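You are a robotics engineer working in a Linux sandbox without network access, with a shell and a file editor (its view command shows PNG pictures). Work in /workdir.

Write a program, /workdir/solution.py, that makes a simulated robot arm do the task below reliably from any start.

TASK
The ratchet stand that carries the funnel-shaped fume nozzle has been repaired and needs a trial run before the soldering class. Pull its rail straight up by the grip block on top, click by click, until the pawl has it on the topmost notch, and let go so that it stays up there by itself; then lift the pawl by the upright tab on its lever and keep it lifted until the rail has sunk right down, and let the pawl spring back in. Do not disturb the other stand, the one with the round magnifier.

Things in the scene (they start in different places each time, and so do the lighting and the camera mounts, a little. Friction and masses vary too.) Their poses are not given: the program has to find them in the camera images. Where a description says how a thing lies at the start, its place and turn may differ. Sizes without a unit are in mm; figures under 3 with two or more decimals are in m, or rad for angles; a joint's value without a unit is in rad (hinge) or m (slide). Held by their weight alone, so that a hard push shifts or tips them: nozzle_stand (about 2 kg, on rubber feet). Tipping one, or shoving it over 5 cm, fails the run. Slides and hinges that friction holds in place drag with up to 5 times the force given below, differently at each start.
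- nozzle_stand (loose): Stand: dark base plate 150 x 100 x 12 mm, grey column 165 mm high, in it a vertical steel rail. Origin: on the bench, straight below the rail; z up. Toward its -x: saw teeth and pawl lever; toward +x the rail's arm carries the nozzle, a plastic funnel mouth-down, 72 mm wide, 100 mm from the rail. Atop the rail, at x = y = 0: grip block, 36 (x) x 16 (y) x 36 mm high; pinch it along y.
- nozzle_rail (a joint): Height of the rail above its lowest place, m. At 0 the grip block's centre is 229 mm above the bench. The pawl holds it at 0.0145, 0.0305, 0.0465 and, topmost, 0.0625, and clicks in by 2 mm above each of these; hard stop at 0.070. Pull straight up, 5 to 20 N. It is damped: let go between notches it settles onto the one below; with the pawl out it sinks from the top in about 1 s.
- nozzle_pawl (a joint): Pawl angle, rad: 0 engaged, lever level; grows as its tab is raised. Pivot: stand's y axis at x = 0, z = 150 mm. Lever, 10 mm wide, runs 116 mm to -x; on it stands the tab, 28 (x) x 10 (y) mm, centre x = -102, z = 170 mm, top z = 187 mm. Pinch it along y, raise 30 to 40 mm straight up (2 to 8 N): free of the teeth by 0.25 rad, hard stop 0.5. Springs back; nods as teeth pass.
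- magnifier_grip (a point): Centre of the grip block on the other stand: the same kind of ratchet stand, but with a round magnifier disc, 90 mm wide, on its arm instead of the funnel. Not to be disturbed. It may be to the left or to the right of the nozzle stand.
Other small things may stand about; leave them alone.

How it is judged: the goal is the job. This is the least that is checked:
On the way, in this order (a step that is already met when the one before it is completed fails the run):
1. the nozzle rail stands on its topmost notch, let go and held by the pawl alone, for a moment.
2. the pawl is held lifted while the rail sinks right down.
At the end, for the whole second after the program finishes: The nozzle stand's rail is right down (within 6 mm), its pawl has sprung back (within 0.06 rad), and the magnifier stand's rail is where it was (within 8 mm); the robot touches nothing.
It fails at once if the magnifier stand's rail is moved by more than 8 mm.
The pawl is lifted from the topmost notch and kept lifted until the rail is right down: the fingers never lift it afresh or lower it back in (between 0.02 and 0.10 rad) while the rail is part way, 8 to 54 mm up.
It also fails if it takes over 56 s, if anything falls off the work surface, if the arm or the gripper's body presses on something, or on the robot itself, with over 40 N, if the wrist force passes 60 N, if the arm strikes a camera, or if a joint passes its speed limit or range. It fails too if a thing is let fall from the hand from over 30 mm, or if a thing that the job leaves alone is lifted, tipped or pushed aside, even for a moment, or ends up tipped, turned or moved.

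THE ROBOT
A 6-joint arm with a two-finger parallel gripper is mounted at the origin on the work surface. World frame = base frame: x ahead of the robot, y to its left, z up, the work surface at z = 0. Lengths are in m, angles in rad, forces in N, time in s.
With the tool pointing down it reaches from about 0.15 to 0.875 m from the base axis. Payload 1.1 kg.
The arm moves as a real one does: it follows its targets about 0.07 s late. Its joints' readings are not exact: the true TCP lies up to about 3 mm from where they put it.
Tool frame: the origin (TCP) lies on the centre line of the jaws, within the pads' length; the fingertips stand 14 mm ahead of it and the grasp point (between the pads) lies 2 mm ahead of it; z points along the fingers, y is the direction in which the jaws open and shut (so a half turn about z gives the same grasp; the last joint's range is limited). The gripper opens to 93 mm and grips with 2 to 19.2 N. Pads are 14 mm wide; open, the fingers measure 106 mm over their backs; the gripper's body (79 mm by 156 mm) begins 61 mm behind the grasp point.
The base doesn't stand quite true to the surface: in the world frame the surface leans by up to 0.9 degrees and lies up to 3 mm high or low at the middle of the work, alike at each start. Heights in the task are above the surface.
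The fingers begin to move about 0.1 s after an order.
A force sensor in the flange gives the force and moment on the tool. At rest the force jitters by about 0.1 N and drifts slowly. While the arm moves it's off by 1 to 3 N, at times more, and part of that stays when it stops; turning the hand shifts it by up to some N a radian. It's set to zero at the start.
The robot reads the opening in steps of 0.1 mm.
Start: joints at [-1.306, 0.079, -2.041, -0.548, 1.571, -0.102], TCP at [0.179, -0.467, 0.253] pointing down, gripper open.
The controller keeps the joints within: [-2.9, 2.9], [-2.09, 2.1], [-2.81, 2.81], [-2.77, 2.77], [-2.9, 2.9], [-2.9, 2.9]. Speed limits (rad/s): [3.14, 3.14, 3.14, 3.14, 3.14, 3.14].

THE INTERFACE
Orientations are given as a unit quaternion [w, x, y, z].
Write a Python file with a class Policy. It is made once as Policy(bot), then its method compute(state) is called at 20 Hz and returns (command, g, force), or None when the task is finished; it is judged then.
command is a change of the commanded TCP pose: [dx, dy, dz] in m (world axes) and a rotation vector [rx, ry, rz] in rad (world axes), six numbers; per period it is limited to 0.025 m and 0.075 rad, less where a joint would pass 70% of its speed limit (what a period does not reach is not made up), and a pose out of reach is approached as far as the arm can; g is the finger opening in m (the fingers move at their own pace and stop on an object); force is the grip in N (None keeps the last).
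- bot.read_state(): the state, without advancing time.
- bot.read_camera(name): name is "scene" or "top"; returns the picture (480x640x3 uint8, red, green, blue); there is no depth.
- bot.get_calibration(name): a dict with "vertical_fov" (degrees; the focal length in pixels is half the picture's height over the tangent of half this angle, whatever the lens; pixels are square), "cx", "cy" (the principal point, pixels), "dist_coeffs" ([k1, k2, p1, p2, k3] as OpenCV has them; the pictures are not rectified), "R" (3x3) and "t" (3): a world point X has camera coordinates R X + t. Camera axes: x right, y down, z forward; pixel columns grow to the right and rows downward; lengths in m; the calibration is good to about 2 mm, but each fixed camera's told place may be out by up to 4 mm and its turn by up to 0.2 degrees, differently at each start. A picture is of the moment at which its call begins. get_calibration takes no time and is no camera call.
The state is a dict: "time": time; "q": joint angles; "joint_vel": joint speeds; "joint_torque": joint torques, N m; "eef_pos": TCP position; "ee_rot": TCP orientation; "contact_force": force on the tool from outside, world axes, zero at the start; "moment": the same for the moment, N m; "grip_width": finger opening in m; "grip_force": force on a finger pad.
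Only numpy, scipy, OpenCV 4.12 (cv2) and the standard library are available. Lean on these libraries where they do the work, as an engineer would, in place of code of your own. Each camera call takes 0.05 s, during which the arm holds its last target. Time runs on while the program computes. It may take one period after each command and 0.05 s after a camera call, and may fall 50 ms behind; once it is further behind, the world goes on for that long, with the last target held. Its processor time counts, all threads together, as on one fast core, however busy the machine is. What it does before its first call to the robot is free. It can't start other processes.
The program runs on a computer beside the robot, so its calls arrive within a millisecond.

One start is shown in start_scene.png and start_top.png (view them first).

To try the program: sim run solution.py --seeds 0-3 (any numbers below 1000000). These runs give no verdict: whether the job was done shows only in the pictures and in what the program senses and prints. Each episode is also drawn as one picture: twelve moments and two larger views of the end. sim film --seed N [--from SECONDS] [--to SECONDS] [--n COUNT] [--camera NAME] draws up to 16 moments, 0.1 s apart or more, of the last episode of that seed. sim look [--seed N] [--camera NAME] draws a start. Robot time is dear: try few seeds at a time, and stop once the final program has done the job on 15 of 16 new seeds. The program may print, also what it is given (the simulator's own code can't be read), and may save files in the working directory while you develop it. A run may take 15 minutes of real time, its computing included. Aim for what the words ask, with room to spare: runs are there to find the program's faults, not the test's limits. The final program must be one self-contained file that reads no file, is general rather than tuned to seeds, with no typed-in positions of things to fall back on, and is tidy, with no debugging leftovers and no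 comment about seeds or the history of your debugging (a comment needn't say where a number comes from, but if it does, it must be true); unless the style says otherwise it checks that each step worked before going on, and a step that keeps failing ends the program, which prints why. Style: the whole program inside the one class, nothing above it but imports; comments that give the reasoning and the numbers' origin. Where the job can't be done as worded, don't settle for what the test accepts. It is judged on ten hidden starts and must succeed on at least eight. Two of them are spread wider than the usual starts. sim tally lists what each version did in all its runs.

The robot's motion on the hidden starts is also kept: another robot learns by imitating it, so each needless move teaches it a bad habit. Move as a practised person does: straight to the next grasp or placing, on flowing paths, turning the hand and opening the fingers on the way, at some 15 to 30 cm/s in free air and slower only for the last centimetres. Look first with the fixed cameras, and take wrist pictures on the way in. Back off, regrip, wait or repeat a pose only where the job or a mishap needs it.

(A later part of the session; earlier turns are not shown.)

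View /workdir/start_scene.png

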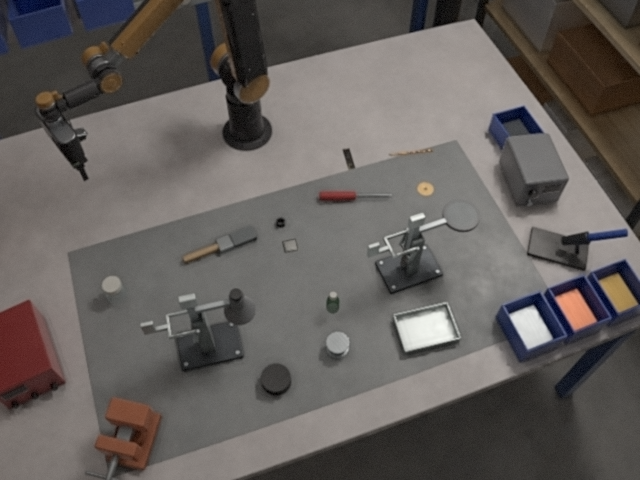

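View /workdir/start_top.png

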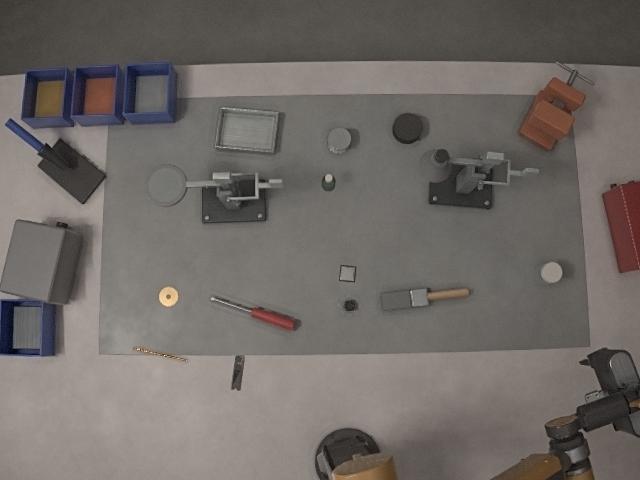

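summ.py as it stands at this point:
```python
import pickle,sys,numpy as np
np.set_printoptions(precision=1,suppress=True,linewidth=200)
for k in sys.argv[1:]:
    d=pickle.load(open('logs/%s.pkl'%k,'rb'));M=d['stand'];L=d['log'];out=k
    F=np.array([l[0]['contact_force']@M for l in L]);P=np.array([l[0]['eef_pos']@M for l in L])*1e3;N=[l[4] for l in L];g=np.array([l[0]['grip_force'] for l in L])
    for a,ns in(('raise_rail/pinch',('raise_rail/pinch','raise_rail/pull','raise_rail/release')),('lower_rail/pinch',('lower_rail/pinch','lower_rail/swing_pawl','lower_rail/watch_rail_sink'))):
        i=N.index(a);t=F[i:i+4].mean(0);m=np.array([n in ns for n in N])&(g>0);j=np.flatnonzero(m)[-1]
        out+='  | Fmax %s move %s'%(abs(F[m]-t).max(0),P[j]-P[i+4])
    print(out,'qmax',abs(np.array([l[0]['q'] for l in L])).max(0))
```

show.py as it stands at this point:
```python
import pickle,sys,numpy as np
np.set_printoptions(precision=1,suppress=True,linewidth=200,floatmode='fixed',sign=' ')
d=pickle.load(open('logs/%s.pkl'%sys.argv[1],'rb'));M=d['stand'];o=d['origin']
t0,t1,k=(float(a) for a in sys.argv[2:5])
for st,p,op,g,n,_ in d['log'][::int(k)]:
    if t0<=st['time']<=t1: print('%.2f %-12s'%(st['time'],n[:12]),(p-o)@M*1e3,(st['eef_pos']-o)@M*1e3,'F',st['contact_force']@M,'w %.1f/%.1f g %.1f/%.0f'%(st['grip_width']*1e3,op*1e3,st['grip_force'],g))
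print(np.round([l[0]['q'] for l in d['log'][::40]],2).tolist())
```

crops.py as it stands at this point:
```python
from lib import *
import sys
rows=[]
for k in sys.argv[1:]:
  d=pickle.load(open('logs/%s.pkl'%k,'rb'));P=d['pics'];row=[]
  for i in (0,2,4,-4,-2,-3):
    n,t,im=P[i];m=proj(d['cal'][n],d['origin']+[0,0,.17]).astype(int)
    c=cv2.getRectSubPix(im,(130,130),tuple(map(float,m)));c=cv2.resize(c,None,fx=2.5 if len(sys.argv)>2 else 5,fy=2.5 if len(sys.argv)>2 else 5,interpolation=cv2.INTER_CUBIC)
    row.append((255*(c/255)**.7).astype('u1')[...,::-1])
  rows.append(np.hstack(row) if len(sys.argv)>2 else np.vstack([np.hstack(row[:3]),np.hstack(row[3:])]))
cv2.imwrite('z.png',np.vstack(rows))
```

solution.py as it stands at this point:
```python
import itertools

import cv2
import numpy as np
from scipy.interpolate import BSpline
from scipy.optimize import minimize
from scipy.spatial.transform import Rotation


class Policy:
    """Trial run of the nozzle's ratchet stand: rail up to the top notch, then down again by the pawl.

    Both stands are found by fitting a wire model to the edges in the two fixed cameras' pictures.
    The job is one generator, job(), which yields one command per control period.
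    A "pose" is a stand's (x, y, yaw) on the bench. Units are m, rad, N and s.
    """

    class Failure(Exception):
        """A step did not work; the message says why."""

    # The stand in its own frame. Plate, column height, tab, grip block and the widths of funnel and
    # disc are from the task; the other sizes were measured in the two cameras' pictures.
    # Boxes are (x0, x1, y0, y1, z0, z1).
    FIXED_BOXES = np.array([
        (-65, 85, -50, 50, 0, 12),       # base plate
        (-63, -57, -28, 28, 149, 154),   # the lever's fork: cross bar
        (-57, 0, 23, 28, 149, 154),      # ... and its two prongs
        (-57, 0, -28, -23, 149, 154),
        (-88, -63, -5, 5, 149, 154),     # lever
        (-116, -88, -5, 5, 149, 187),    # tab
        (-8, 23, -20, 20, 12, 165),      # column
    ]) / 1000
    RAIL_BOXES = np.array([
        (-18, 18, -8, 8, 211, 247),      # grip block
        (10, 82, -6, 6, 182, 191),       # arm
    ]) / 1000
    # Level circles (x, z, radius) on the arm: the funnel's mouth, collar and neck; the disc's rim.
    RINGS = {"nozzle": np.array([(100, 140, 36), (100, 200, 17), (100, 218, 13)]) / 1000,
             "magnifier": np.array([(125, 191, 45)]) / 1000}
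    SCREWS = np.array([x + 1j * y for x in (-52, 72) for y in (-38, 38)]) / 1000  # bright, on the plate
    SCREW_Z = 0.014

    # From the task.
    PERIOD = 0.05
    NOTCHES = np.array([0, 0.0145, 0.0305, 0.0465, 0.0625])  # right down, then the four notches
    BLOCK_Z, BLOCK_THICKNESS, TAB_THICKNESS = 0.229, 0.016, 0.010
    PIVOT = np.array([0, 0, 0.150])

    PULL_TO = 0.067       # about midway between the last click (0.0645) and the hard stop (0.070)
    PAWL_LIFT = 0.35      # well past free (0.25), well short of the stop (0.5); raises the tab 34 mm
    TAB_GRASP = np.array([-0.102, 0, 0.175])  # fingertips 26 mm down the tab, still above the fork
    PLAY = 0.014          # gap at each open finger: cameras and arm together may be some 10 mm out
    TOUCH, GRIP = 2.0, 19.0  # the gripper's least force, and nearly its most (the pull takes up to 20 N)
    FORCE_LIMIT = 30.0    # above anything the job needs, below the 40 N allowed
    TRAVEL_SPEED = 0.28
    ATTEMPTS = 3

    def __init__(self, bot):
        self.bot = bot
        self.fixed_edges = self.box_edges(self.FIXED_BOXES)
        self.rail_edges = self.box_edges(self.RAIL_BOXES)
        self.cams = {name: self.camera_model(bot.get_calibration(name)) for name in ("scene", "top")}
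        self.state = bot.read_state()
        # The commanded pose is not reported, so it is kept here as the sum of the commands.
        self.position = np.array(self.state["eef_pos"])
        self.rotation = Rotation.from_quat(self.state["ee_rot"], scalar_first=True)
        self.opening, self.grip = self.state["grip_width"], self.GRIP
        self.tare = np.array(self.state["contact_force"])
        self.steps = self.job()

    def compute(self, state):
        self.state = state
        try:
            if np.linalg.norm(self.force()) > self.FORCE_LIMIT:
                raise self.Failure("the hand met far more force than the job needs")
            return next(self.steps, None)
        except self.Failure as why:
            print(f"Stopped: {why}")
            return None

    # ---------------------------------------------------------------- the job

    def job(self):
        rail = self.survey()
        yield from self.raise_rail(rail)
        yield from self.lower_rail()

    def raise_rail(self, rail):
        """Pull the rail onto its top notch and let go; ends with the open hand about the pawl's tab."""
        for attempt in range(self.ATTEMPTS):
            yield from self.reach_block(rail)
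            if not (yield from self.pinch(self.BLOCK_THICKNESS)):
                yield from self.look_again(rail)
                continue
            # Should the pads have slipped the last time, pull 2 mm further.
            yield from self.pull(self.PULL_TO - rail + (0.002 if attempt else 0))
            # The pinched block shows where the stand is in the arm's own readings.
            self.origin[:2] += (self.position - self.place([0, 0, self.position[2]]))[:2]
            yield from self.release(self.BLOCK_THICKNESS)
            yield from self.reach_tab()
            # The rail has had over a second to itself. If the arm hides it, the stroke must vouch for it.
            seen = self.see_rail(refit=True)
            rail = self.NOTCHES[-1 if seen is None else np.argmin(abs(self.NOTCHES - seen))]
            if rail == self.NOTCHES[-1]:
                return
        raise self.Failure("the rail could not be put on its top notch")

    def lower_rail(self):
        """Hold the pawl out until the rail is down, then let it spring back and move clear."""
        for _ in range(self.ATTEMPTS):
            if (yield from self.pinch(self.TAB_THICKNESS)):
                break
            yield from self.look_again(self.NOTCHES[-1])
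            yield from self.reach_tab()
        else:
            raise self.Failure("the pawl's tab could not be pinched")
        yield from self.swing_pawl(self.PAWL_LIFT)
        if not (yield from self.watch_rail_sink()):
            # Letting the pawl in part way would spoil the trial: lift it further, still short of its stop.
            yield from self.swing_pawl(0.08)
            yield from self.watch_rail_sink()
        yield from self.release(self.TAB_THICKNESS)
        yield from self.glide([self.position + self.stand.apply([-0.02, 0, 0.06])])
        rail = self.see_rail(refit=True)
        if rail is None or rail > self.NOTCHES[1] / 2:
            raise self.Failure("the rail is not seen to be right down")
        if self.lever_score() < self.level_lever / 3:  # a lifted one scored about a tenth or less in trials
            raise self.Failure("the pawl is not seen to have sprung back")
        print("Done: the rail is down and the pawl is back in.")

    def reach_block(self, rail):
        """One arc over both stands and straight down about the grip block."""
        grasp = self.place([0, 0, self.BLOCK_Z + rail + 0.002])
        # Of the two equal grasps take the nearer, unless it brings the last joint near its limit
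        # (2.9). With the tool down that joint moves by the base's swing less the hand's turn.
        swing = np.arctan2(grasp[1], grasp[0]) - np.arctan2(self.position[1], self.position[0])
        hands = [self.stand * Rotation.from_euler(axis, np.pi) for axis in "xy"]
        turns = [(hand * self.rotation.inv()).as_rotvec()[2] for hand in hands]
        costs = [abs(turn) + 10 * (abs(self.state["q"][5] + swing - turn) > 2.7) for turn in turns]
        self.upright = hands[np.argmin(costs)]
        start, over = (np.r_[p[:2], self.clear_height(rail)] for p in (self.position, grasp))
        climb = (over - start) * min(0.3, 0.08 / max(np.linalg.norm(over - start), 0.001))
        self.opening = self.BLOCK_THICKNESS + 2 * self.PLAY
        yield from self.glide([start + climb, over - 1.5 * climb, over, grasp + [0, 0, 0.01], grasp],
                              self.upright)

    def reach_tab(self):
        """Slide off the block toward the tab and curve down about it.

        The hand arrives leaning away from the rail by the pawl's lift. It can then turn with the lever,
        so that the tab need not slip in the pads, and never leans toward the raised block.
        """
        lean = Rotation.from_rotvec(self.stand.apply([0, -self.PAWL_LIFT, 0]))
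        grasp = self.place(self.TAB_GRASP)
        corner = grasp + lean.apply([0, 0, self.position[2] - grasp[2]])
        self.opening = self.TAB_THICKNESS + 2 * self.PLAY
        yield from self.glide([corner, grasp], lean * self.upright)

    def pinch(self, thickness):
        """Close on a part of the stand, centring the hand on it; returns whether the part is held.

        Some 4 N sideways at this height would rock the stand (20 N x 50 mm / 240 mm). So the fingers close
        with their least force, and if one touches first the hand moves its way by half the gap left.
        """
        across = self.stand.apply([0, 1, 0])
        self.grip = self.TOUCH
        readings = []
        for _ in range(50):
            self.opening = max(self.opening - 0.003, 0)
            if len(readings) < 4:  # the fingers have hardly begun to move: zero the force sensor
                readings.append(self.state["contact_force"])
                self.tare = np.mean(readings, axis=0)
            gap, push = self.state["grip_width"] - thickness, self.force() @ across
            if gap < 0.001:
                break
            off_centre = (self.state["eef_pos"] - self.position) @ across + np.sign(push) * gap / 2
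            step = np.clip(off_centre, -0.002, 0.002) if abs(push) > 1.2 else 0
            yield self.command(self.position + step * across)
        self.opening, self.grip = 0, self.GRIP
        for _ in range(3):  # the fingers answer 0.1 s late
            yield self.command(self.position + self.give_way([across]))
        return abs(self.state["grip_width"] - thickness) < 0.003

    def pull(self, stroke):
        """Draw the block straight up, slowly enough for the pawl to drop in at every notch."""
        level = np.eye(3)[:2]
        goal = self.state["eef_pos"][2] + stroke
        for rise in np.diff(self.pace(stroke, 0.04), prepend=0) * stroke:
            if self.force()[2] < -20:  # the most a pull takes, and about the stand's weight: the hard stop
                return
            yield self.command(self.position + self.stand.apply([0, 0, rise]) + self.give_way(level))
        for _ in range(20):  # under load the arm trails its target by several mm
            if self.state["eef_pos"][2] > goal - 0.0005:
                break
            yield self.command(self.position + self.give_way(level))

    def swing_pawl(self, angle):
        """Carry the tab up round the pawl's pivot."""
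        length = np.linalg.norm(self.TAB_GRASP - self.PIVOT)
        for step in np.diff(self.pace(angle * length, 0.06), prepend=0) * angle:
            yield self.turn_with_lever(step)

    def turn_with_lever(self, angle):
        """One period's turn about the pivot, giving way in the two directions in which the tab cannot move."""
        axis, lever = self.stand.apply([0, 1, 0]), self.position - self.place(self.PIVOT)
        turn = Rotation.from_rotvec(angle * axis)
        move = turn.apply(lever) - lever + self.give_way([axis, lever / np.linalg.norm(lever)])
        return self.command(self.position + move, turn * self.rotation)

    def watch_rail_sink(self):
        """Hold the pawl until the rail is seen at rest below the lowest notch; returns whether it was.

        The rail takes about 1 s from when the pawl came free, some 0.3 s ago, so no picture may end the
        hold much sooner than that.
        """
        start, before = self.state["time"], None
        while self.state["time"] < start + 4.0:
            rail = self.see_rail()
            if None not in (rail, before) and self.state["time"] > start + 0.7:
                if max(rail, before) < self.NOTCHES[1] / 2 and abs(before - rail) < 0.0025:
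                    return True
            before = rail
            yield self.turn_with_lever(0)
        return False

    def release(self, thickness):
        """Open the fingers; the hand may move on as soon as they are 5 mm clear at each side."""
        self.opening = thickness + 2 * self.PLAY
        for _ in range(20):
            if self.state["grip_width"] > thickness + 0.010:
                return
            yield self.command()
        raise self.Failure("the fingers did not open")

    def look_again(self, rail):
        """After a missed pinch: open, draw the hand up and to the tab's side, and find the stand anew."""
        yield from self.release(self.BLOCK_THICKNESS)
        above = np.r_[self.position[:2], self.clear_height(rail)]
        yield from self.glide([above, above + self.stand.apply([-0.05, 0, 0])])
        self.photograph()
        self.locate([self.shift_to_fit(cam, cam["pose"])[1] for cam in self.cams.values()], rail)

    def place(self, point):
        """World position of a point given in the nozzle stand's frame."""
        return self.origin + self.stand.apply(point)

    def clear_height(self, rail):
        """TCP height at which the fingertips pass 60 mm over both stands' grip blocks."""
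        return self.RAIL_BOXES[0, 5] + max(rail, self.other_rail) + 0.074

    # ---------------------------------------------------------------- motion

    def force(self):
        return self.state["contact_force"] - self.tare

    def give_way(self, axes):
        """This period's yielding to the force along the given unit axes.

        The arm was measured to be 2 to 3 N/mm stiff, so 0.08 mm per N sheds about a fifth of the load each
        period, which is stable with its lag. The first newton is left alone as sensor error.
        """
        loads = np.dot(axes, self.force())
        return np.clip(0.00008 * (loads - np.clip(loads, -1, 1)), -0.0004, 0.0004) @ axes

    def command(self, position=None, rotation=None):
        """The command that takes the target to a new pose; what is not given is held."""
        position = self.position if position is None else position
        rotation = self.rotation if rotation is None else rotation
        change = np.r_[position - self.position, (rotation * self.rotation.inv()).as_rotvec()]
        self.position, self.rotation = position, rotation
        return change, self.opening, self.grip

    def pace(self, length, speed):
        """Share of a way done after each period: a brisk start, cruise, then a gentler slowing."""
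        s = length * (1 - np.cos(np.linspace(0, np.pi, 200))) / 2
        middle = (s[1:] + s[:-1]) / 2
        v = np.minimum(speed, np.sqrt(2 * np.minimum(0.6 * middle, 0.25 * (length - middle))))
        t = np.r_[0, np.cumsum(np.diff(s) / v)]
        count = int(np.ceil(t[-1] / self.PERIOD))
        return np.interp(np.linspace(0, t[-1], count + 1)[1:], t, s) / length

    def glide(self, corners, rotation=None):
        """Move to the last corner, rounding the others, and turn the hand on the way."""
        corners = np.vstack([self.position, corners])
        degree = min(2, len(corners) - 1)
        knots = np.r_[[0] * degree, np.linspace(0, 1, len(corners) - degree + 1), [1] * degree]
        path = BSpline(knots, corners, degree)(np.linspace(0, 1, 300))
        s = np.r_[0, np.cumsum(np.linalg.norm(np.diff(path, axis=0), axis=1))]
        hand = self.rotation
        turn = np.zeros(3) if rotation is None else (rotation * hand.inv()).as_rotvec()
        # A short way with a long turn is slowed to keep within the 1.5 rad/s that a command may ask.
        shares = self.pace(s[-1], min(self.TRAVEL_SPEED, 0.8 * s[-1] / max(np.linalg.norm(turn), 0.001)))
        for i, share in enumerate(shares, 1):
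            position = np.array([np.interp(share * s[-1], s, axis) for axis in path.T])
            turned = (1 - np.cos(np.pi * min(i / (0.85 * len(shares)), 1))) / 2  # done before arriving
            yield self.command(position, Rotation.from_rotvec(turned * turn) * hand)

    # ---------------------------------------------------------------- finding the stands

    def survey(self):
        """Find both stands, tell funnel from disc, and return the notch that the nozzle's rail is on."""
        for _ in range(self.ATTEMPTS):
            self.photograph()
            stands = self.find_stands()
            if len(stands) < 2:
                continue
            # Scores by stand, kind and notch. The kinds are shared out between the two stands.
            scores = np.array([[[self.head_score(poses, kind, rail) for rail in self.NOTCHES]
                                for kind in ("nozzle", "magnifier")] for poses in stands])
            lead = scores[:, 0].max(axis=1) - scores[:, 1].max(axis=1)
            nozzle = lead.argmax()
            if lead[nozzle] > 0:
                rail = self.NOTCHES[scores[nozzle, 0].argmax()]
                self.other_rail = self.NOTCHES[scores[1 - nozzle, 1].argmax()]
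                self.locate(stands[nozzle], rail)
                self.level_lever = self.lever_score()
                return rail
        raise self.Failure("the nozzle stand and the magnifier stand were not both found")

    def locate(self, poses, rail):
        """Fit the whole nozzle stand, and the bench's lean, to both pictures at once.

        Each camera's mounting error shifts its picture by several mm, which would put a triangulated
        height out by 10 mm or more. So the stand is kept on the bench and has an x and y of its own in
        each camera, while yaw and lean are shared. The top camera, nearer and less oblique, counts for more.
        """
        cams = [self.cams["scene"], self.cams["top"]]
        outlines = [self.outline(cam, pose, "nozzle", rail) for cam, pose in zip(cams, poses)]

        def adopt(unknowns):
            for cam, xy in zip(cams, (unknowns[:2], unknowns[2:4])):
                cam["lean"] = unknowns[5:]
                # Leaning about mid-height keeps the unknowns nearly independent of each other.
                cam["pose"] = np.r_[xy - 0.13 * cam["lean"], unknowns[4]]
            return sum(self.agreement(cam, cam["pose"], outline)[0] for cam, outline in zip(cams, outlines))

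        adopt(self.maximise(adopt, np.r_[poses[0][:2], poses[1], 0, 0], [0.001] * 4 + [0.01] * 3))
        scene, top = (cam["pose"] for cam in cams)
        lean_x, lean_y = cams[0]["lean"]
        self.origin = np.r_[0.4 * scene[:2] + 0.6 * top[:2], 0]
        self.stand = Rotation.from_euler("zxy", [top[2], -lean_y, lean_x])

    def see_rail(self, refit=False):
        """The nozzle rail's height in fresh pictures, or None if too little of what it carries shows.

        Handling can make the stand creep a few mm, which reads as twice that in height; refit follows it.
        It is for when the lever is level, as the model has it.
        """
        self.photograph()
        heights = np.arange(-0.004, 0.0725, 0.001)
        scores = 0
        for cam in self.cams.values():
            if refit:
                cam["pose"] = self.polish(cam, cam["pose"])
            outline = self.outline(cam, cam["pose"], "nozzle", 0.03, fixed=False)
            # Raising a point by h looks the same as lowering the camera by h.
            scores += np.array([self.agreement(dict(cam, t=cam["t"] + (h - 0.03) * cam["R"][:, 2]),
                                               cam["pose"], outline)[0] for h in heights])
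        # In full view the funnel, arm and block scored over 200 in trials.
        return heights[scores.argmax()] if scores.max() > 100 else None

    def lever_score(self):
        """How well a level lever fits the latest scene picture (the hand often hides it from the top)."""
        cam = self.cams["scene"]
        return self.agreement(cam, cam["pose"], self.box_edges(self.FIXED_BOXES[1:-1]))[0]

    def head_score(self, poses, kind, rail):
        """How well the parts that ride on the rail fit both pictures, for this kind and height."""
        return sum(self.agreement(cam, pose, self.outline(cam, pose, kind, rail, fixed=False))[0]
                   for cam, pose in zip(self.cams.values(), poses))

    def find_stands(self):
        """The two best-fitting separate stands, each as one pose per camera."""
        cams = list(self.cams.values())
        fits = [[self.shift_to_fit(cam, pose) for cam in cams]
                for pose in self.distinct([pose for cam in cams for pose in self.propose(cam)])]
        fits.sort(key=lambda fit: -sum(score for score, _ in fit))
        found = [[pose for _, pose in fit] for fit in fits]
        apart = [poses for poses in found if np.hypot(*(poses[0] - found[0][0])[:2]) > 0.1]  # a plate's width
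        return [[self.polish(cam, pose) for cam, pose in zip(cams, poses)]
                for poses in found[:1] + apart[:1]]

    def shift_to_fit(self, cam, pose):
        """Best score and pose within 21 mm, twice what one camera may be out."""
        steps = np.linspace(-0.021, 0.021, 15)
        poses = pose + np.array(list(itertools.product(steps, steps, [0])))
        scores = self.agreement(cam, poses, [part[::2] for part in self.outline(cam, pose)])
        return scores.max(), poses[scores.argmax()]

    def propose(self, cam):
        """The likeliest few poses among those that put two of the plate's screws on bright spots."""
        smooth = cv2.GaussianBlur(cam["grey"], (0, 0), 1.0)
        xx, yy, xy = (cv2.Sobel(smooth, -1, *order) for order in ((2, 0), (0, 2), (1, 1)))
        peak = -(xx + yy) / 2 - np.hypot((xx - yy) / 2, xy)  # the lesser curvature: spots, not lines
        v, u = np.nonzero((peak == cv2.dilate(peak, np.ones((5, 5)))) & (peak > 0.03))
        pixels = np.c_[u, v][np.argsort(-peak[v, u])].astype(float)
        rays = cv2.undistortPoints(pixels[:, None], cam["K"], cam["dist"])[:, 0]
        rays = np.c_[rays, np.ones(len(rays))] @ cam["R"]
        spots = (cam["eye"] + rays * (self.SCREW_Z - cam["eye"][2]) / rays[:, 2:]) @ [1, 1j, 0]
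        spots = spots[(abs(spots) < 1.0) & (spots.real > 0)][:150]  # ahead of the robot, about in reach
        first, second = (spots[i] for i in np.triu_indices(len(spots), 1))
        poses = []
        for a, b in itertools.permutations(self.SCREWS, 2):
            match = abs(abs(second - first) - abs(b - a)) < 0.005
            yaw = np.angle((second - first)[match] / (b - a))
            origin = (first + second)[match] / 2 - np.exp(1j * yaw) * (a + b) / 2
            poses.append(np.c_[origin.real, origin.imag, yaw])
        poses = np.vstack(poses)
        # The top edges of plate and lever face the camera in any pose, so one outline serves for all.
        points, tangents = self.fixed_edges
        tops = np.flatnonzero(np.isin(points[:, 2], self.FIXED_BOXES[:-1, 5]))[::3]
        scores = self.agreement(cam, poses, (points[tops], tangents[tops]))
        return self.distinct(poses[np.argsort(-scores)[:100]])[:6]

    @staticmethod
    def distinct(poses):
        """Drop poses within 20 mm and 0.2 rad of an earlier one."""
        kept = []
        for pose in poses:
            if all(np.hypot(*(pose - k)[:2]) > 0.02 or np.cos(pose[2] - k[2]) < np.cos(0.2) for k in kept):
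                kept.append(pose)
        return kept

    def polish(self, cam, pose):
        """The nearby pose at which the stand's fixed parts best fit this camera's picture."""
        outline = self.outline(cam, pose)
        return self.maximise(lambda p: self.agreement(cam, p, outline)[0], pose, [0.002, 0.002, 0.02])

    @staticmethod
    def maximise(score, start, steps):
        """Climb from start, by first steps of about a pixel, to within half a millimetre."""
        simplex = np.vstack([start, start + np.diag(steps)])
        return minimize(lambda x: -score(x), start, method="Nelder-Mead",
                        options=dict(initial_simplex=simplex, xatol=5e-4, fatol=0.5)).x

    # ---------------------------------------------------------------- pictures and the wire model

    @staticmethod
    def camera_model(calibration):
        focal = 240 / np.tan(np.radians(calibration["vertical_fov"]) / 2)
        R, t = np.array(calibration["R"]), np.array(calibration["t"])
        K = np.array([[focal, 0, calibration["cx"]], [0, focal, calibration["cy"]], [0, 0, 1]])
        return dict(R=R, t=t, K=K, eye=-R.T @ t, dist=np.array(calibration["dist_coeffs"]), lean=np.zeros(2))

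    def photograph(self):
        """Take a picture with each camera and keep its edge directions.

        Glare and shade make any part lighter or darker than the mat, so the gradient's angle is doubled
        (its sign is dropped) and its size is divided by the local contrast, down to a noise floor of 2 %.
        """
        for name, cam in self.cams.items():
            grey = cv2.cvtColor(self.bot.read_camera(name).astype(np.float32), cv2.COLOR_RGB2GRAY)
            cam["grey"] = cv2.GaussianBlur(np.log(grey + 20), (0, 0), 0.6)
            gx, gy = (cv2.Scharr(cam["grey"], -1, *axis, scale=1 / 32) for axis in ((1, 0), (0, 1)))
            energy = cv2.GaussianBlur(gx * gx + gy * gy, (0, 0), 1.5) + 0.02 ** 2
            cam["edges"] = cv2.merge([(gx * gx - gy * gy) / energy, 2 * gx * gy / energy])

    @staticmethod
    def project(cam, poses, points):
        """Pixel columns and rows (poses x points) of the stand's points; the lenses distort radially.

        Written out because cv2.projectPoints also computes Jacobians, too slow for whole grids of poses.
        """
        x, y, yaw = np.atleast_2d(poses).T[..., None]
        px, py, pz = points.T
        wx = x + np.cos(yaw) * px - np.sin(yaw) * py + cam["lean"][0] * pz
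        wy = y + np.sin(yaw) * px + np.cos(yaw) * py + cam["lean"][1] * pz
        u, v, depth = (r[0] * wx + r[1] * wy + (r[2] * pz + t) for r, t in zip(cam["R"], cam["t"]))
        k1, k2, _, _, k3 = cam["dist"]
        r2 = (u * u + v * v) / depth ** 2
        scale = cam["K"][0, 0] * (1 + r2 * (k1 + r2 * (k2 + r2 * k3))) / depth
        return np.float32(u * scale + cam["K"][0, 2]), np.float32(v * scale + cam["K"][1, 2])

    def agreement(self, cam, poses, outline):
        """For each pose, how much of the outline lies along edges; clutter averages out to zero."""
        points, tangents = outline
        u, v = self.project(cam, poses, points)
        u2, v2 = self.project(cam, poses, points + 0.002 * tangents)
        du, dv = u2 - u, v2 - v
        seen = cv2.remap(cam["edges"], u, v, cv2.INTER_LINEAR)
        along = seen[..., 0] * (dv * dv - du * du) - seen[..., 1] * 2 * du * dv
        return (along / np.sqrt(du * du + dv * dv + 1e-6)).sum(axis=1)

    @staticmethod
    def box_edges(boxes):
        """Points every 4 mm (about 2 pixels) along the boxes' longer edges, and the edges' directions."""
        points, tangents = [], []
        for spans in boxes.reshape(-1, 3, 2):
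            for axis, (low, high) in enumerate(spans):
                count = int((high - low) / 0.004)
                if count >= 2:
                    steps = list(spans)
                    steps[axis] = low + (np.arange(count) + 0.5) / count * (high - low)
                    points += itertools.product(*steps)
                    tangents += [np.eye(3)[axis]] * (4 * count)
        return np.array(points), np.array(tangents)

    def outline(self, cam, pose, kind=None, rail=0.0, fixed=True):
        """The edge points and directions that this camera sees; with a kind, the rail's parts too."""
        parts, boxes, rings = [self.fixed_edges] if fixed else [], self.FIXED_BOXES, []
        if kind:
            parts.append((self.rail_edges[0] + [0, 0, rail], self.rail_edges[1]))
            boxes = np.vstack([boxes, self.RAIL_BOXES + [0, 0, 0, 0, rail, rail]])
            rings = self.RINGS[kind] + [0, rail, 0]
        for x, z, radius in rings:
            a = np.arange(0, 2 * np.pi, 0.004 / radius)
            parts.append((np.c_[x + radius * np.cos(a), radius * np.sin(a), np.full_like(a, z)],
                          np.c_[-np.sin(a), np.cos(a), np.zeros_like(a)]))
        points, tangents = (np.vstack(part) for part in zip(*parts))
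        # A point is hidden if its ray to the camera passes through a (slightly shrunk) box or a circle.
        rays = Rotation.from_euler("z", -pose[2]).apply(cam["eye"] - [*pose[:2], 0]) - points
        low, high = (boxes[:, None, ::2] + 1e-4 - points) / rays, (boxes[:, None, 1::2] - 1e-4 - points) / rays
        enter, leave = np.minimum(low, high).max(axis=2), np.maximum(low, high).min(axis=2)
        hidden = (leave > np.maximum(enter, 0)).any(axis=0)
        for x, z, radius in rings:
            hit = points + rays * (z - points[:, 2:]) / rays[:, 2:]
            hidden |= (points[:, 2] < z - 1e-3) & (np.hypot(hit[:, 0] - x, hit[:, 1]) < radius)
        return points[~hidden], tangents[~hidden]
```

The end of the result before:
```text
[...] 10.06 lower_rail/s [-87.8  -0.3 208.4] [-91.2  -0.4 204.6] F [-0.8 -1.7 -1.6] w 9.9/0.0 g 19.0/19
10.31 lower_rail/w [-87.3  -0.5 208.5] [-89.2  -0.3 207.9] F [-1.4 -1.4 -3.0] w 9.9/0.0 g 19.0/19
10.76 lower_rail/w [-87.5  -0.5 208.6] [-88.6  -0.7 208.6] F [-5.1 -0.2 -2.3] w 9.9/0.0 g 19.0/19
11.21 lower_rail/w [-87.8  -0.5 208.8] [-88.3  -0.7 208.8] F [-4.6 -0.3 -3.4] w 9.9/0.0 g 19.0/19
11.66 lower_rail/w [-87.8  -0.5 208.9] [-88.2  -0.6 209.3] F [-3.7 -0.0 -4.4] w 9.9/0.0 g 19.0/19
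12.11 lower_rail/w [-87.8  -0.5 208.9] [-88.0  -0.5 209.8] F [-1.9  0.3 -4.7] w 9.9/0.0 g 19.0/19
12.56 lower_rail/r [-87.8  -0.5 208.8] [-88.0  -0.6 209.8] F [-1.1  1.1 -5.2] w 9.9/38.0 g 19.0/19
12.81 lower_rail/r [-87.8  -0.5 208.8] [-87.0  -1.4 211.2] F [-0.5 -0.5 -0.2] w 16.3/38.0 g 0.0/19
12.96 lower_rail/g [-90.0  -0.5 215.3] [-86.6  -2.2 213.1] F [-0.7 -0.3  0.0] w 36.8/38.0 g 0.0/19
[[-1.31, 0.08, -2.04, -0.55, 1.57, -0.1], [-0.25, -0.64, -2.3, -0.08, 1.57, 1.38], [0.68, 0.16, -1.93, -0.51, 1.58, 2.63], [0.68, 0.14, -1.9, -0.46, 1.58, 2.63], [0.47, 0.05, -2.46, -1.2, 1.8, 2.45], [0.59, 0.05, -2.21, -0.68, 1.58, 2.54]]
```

```bash
cd /workdir; cat > edit5.py <<'E'
s=open('solution.py').read()
a=s.index("    def watch_rail_sink");b=s.index("    def release(")
s=s[:a]+'''    def watch_rail_sink(self):
        """Hold the pawl until the rail is right down; returns False if it is not seen to sink for 4 s.

        The rail sinks at a steady speed, measured at 24 to 80 mm/s depending on the start. Once it is seen
        within 7 mm of the bottom, a quarter as long again covers what is left plus the reading's error.
        """
        freed = self.state["time"] - 0.3  # the pawl clears the teeth about this long before its swing ends
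        lowest, sank_at, low_since = np.inf, self.state["time"], None
        while self.state["time"] < sank_at + 4.0:
            now, rail = self.state["time"], self.see_rail()
            if rail is not None:
                if rail < lowest - 0.002:
                    lowest, sank_at = rail, now
                low_since = (low_since or now) if rail < self.NOTCHES[1] / 2 else None
                # It takes about 1 s at best, so no picture may end the hold sooner.
                if low_since and now - freed > max(1.0, 1.25 * (low_since - freed)):
                    return True
            yield self.turn_with_lever(0)
        return False

'''+s[b:]
open('solution.py','w').write(s)
E
python3 edit5.py
cat > tw.py <<'E'
import solution,numpy as np
rng=np.random.default_rng(0)
for v in (.08,.05,.024,.01,.005,0):
  o=[]
  for bias in(-.003,0,.003):
    p=solution.Policy.__new__(solution.Policy);p.state={'time':10.}
    h=lambda:max(.0625-v*(p.state['time']-9.7),0)
    p.see_rail=lambda:h()+bias+rng.normal(0,.0007);p.turn_with_lever=lambda a:None
    g=p.watch_rail_sink()
    try:
        while 1: next(g);p.state['time']+=.15
    except StopIteration as e:o.append((e.value,round(p.state['time']-10,2),round(h()*1e3,1)))
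  print(v,o)
E
python3 tw.py; sim run solution.py --seeds 200-203 | grep -v drawn
```

```text
0.08 [(True, 0.75, 0.0), (True, 0.75, 0.0), (True, 0.75, 0.0)]
0.05 [(True, 1.05, 0.0), (True, 1.35, 0.0), (True, 1.35, 0.0)]
0.024 [(True, 2.55, 0.0), (True, 2.85, 0.0), (True, 2.85, 0.0)]
0.01 [(True, 6.6, 0.0), (True, 6.75, 0.0), (True, 7.35, 0.0)]
0.005 [(True, 12.9, 0.0), (True, 13.65, 0.0), (True, 14.55, 0.0)]
0 [(False, 4.05, 62.5), (False, 4.05, 62.5), (False, 4.05, 62.5)]
seed 200: ran (13.82 s, 0.12 s of it while the program computed)
  peaks (forces smoothed over 0.04 s; joint_speed as a share of its limit): {'wrist_N': 11.14, 'joint_speed': 0.34}
  printed:
    Done: the rail is down and the pawl is back in.
seed 201: ran (13.31 s, 0.11 s of it while the program computed)
  peaks (forces smoothed over 0.04 s; joint_speed as a share of its limit): {'wrist_N': 11.29, 'joint_speed': 0.28}
  printed:
    Done: the rail is down and the pawl is back in.
seed 202: ran (12.82 s, 0.12 s of it while the program computed)
  peaks (forces smoothed over 0.04 s; joint_speed as a share of its limit): {'wrist_N': 10.62, 'joint_speed': 0.26}
  printed:
    Done: the rail is down and the pawl is back in.
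seed 203: ran (13.66 s, 0.11 s of it while the program computed)
  peaks (forces smoothed over 0.04 s; joint_speed as a share of its limit): {'wrist_N': 11.0, 'joint_speed': 0.32}
  printed:
    Done: the rail is down and the pawl is back in.
4 run
```

```bash
cd /workdir; for r in 204-207 208-211 212-215; do sim run solution.py --seeds $r | grep -v -e drawn -e printed; done; sim tally | tail -2
python3 -c "
import cv2,glob,numpy as np
I=[cv2.imread(glob.glob('pics/film_*_%d.png'%s)[0])[675:,600:][110:360,100:500] for s in range(200,216)]
cv2.imwrite('z.png',cv2.resize(np.vstack([np.hstack(I[r*4:r*4+4]) for r in range(4)]),None,fx=1.25,fy=1.25,interpolation=cv2.INTER_CUBIC))"; sed -n '/def locate/,$p' solution.py | sed -n 10,110p
```

View /workdir/z.png

```text
seed 204: ran (13.87 s, 0.12 s of it while the program computed)
  peaks (forces smoothed over 0.04 s; joint_speed as a share of its limit): {'wrist_N': 10.39, 'joint_speed': 0.3}
    Done: the rail is down and the pawl is back in.
seed 205: ran (13.4 s, 0.1 s of it while the program computed)
  peaks (forces smoothed over 0.04 s; joint_speed as a share of its limit): {'wrist_N': 13.2, 'joint_speed': 0.31}
    Done: the rail is down and the pawl is back in.
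seed 206: ran (12.94 s, 0.09 s of it while the program computed)
  peaks (forces smoothed over 0.04 s; joint_speed as a share of its limit): {'wrist_N': 12.35, 'joint_speed': 0.35}
    Done: the rail is down and the pawl is back in.
seed 207: ran (13.7 s, 0.1 s of it while the program computed)
  peaks (forces smoothed over 0.04 s; joint_speed as a share of its limit): {'wrist_N': 12.58, 'joint_speed': 0.3}
    Done: the rail is down and the pawl is back in.
4 run
seed 208: ran (13.12 s, 0.12 s of it while the program computed)
  peaks (forces smoothed over 0.04 s; joint_speed as a share of its limit): {'wrist_N': 11.69, 'joint_speed': 0.27}
    Done: the rail is down and the pawl is back in.
seed 209: ran (11.87 s, 0.12 s of it while the program computed)
  peaks (forces smoothed over 0.04 s; joint_speed as a share of its limit): {'wrist_N': 13.07, 'joint_speed': 0.32}
    Done: the rail is down and the pawl is back in.
seed 210: ran (12.22 s, 0.12 s of it while the program computed)
  peaks (forces smoothed over 0.04 s; joint_speed as a share of its limit): {'wrist_N': 12.11, 'joint_speed': 0.37}
    Done: the rail is down and the pawl is back in.
seed 211: ran (13.57 s, 0.12 s of it while the program computed)
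  peaks (forces smoothed over 0.04 s; joint_speed as a share of its limit): {'wrist_N': 12.09, 'joint_speed': 0.27}
    Done: the rail is down and the pawl is back in.
4 run
seed 212: ran (11.57 s, 0.12 s of it while the program computed)
  peaks (forces smoothed over 0.04 s; joint_speed as a share of its limit): {'wrist_N': 11.8, 'joint_speed': 0.32}
    Done: the rail is down and the pawl is back in.
seed 213: ran (19.67 s, 0.12 s of it while the program computed)
  peaks (forces smoothed over 0.04 s; joint_speed as a share of its limit): {'wrist_N': 13.25, 'joint_speed': 0.28}
    Done: the rail is down and the pawl is back in.
seed 214: ran (13.06 s, 0.11 s of it while the program computed)
  peaks (forces smoothed over 0.04 s; joint_speed as a share of its limit): {'wrist_N': 13.05, 'joint_speed': 0.23}
    Done: the rail is down and the pawl is back in.
seed 215: ran (12.81 s, 0.11 s of it while the program computed)
  peaks (forces smoothed over 0.04 s; joint_speed as a share of its limit): {'wrist_N': 10.97, 'joint_speed': 0.23}
    Done: the rail is down and the pawl is back in.
4 run
version 9, dev.py: 1 runs, on seeds 112; peak wrist force 12 N, highest fall 0 mm, largest shift of a thing to be left alone 0 mm
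version 10, solution.py as it stands: 16 runs, on seeds 200-215; peak wrist force 13 N, highest fall 0 mm, largest shift of a thing to be left alone 0 mm

        def adopt(unknowns):
            for cam, xy in zip(cams, (unknowns[:2], unknowns[2:4])):
                cam["lean"] = unknowns[5:]
                # Leaning about mid-height keeps the unknowns nearly independent of each other.
                cam["pose"] = np.r_[xy - 0.13 * cam["lean"], unknowns[4]]
            return sum(self.agreement(cam, cam["pose"], outline)[0] for cam, outline in zip(cams, outlines))

        adopt(self.maximise(adopt, np.r_[poses[0][:2], poses[1], 0, 0], [0.001] * 4 + [0.01] * 3))
        scene, top = (cam["pose"] for cam in cams)
        lean_x, lean_y = cams[0]["lean"]
        self.origin = np.r_[0.4 * scene[:2] + 0.6 * top[:2], 0]
        self.stand = Rotation.from_euler("zxy", [top[2], -lean_y, lean_x])

    def see_rail(self, refit=False):
        """The nozzle rail's height in fresh pictures, or None if too little of what it carries shows.

        Handling can make the stand creep a few mm, which reads as twice that in height; refit follows it.
        It is for when the lever is level, as the model has it.
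        """
        self.photograph()
        heights = np.arange(-0.004, 0.0725, 0.001)
        scores = 0
        for cam in self.cams.values():
            if refit:
                cam["pose"] = self.polish(cam, cam["pose"])
            outline = self.outline(cam, cam["pose"], "nozzle", 0.03, fixed=False)
            # Raising a point by h looks the same as lowering the camera by h.
            scores += np.array([self.agreement(dict(cam, t=cam["t"] + (h - 0.03) * cam["R"][:, 2]),
                                               cam["pose"], outline)[0] for h in heights])
        # In full view the funnel, arm and block scored over 200 in trials.
        return heights[scores.argmax()] if scores.max() > 100 else None

    def lever_score(self):
        """How well a level lever fits the latest scene picture (the hand often hides it from the top)."""
        cam = self.cams["scene"]
        return self.agreement(cam, cam["pose"], self.box_edges(self.FIXED_BOXES[1:-1]))[0]

    def head_score(self, poses, kind, rail):
        """How well the parts that ride on the rail fit both pictures, for this kind and height."""
        return sum(self.agreement(cam, pose, self.outline(cam, pose, kind, rail, fixed=False))[0]
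                   for cam, pose in zip(self.cams.values(), poses))

    def find_stands(self):
        """The two best-fitting separate stands, each as one pose per camera."""
        cams = list(self.cams.values())
        fits = [[self.shift_to_fit(cam, pose) for cam in cams]
                for pose in self.distinct([pose for cam in cams for pose in self.propose(cam)])]
        fits.sort(key=lambda fit: -sum(score for score, _ in fit))
        found = [[pose for _, pose in fit] for fit in fits]
        apart = [poses for poses in found if np.hypot(*(poses[0] - found[0][0])[:2]) > 0.1]  # a plate's width
        return [[self.polish(cam, pose) for cam, pose in zip(cams, poses)]
                for poses in found[:1] + apart[:1]]

    def shift_to_fit(self, cam, pose):
        """Best score and pose within 21 mm, twice what one camera may be out."""
        steps = np.linspace(-0.021, 0.021, 15)
        poses = pose + np.array(list(itertools.product(steps, steps, [0])))
        scores = self.agreement(cam, poses, [part[::2] for part in self.outline(cam, pose)])
        return scores.max(), poses[scores.argmax()]

    def propose(self, cam):
        """The likeliest few poses among those that put two of the plate's screws on bright spots."""
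        smooth = cv2.GaussianBlur(cam["grey"], (0, 0), 1.0)
        xx, yy, xy = (cv2.Sobel(smooth, -1, *order) for order in ((2, 0), (0, 2), (1, 1)))
        peak = -(xx + yy) / 2 - np.hypot((xx - yy) / 2, xy)  # the lesser curvature: spots, not lines
        v, u = np.nonzero((peak == cv2.dilate(peak, np.ones((5, 5)))) & (peak > 0.03))
        pixels = np.c_[u, v][np.argsort(-peak[v, u])].astype(float)
        rays = cv2.undistortPoints(pixels[:, None], cam["K"], cam["dist"])[:, 0]
        rays = np.c_[rays, np.ones(len(rays))] @ cam["R"]
        spots = (cam["eye"] + rays * (self.SCREW_Z - cam["eye"][2]) / rays[:, 2:]) @ [1, 1j, 0]
        spots = spots[(abs(spots) < 1.0) & (spots.real > 0)][:150]  # ahead of the robot, about in reach
        first, second = (spots[i] for i in np.triu_indices(len(spots), 1))
        poses = []
        for a, b in itertools.permutations(self.SCREWS, 2):
            match = abs(abs(second - first) - abs(b - a)) < 0.005
            yaw = np.angle((second - first)[match] / (b - a))
            origin = (first + second)[match] / 2 - np.exp(1j * yaw) * (a + b) / 2
            poses.append(np.c_[origin.real, origin.imag, yaw])
        poses = np.vstack(poses)
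        # The top edges of plate and lever face the camera in any pose, so one outline serves for all.
        points, tangents = self.fixed_edges
        tops = np.flatnonzero(np.isin(points[:, 2], self.FIXED_BOXES[:-1, 5]))[::3]
        scores = self.agreement(cam, poses, (points[tops], tangents[tops]))
        return self.distinct(poses[np.argsort(-scores)[:100]])[:6]

    @staticmethod
    def distinct(poses):
        """Drop poses within 20 mm and 0.2 rad of an earlier one."""
        kept = []
        for pose in poses:
            if all(np.hypot(*(pose - k)[:2]) > 0.02 or np.cos(pose[2] - k[2]) < np.cos(0.2) for k in kept):
                kept.append(pose)
        return kept

    def polish(self, cam, pose):
        """The nearby pose at which the stand's fixed parts best fit this camera's picture."""
        outline = self.outline(cam, pose)
        return self.maximise(lambda p: self.agreement(cam, p, outline)[0], pose, [0.002, 0.002, 0.02])

    @staticmethod
```

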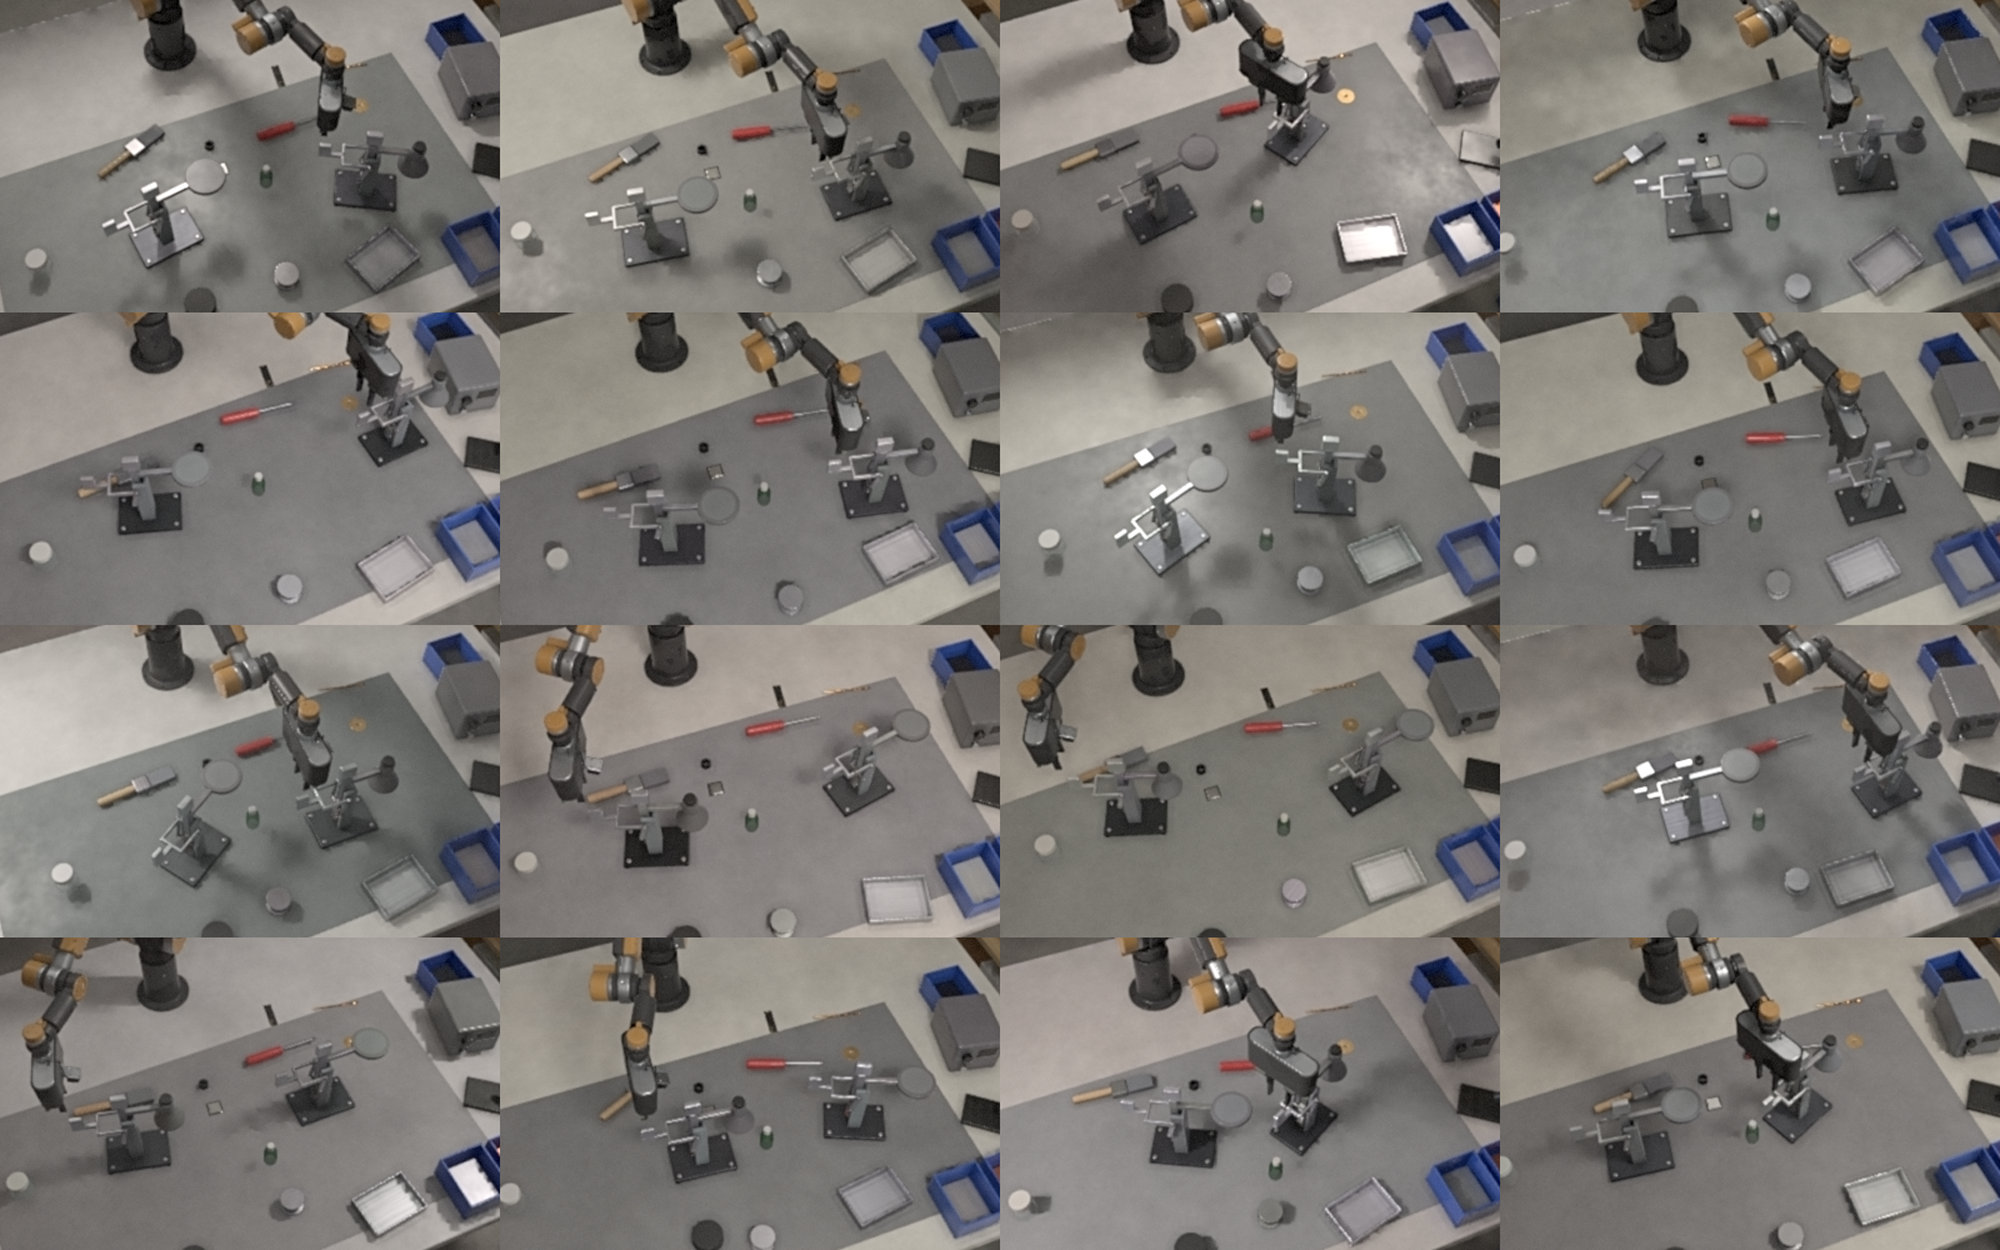

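```bash
cd /workdir; (cat solution.py wrap.txt; echo "INJECT=[0,0,0]") > dev.py; sim run dev.py --seeds 213; k=$(ls -t logs | head -1 | sed s/.pkl//); python3 summ.py $k; python3 show.py $k 6 19 8; python3 crops.py $k
```

View /workdir/z.png

```text
seed 213: stopped at 18.31 s: the program stopped with an error, or used up its computing time (18.31 s, 0.11 s of it while the program computed)
  peaks (forces smoothed over 0.04 s; joint_speed as a share of its limit): {'wrist_N': 13.25, 'joint_speed': 0.28}
  printed:
    Traceback (most recent call last):
      File "/workdir/dev.py", line 544, in compute
        pickle.dump(dict(log=s.log,pics=s.pics,cal=s.cal,stand=s.stand.as_matrix(),origin=s.origin),open('logs/%d.pkl'%k,'wb'))
        ~~~~~~~~~~~^^^^^^^^^^^^^^^^^^^^^^^^^^^^^^^^^^^^^^^^^^^^^^^^^^^^^^^^^^^^^^^^^^^^^^^^^^^^^^^^^^^^^^^^^^^^^^^^^^^^^^^^^^^^
    OSError: [Errno 27] File too large
    lever 136
    [array([ 0.5456, -0.0736,  1.5055]), array([ 0.5364, -0.0672,  1.5055])] 0.0305 0.0
    55 8 8 8 9 8 9 9 9 9 9 9 9 9 9 9 9 9 9 9 9 9 9 9 9 8 9 9 9 9 9 9 9 9 9 9 9 9 9 9 9 9 9 9 9 9 9 9 9 9 9 9 8 9 9 8 Stopped: the rail is not seen to be right down
    log 3283461
seed 213 drawn, picture: /workdir/pics/film_58_213.png
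1 run
Traceback (most recent call last):
  File "/workdir/summ.py", line 4, in <module>
    d=pickle.load(open('logs/%s.pkl'%k,'rb'));M=d['stand'];L=d['log'];out=k
_pickle.UnpicklingError: pickle data was truncated
Traceback (most recent call last):
  File "/workdir/show.py", line 3, in <module>
    d=pickle.load(open('logs/%s.pkl'%sys.argv[1],'rb'));M=d['stand'];o=d['origin']
_pickle.UnpicklingError: pickle data was truncated
Traceback (most recent call last):
  File "/workdir/crops.py", line 5, in <module>
    d=pickle.load(open('logs/%s.pkl'%k,'rb'));P=d['pics'];row=[]
_pickle.UnpicklingError: pickle data was truncated
```

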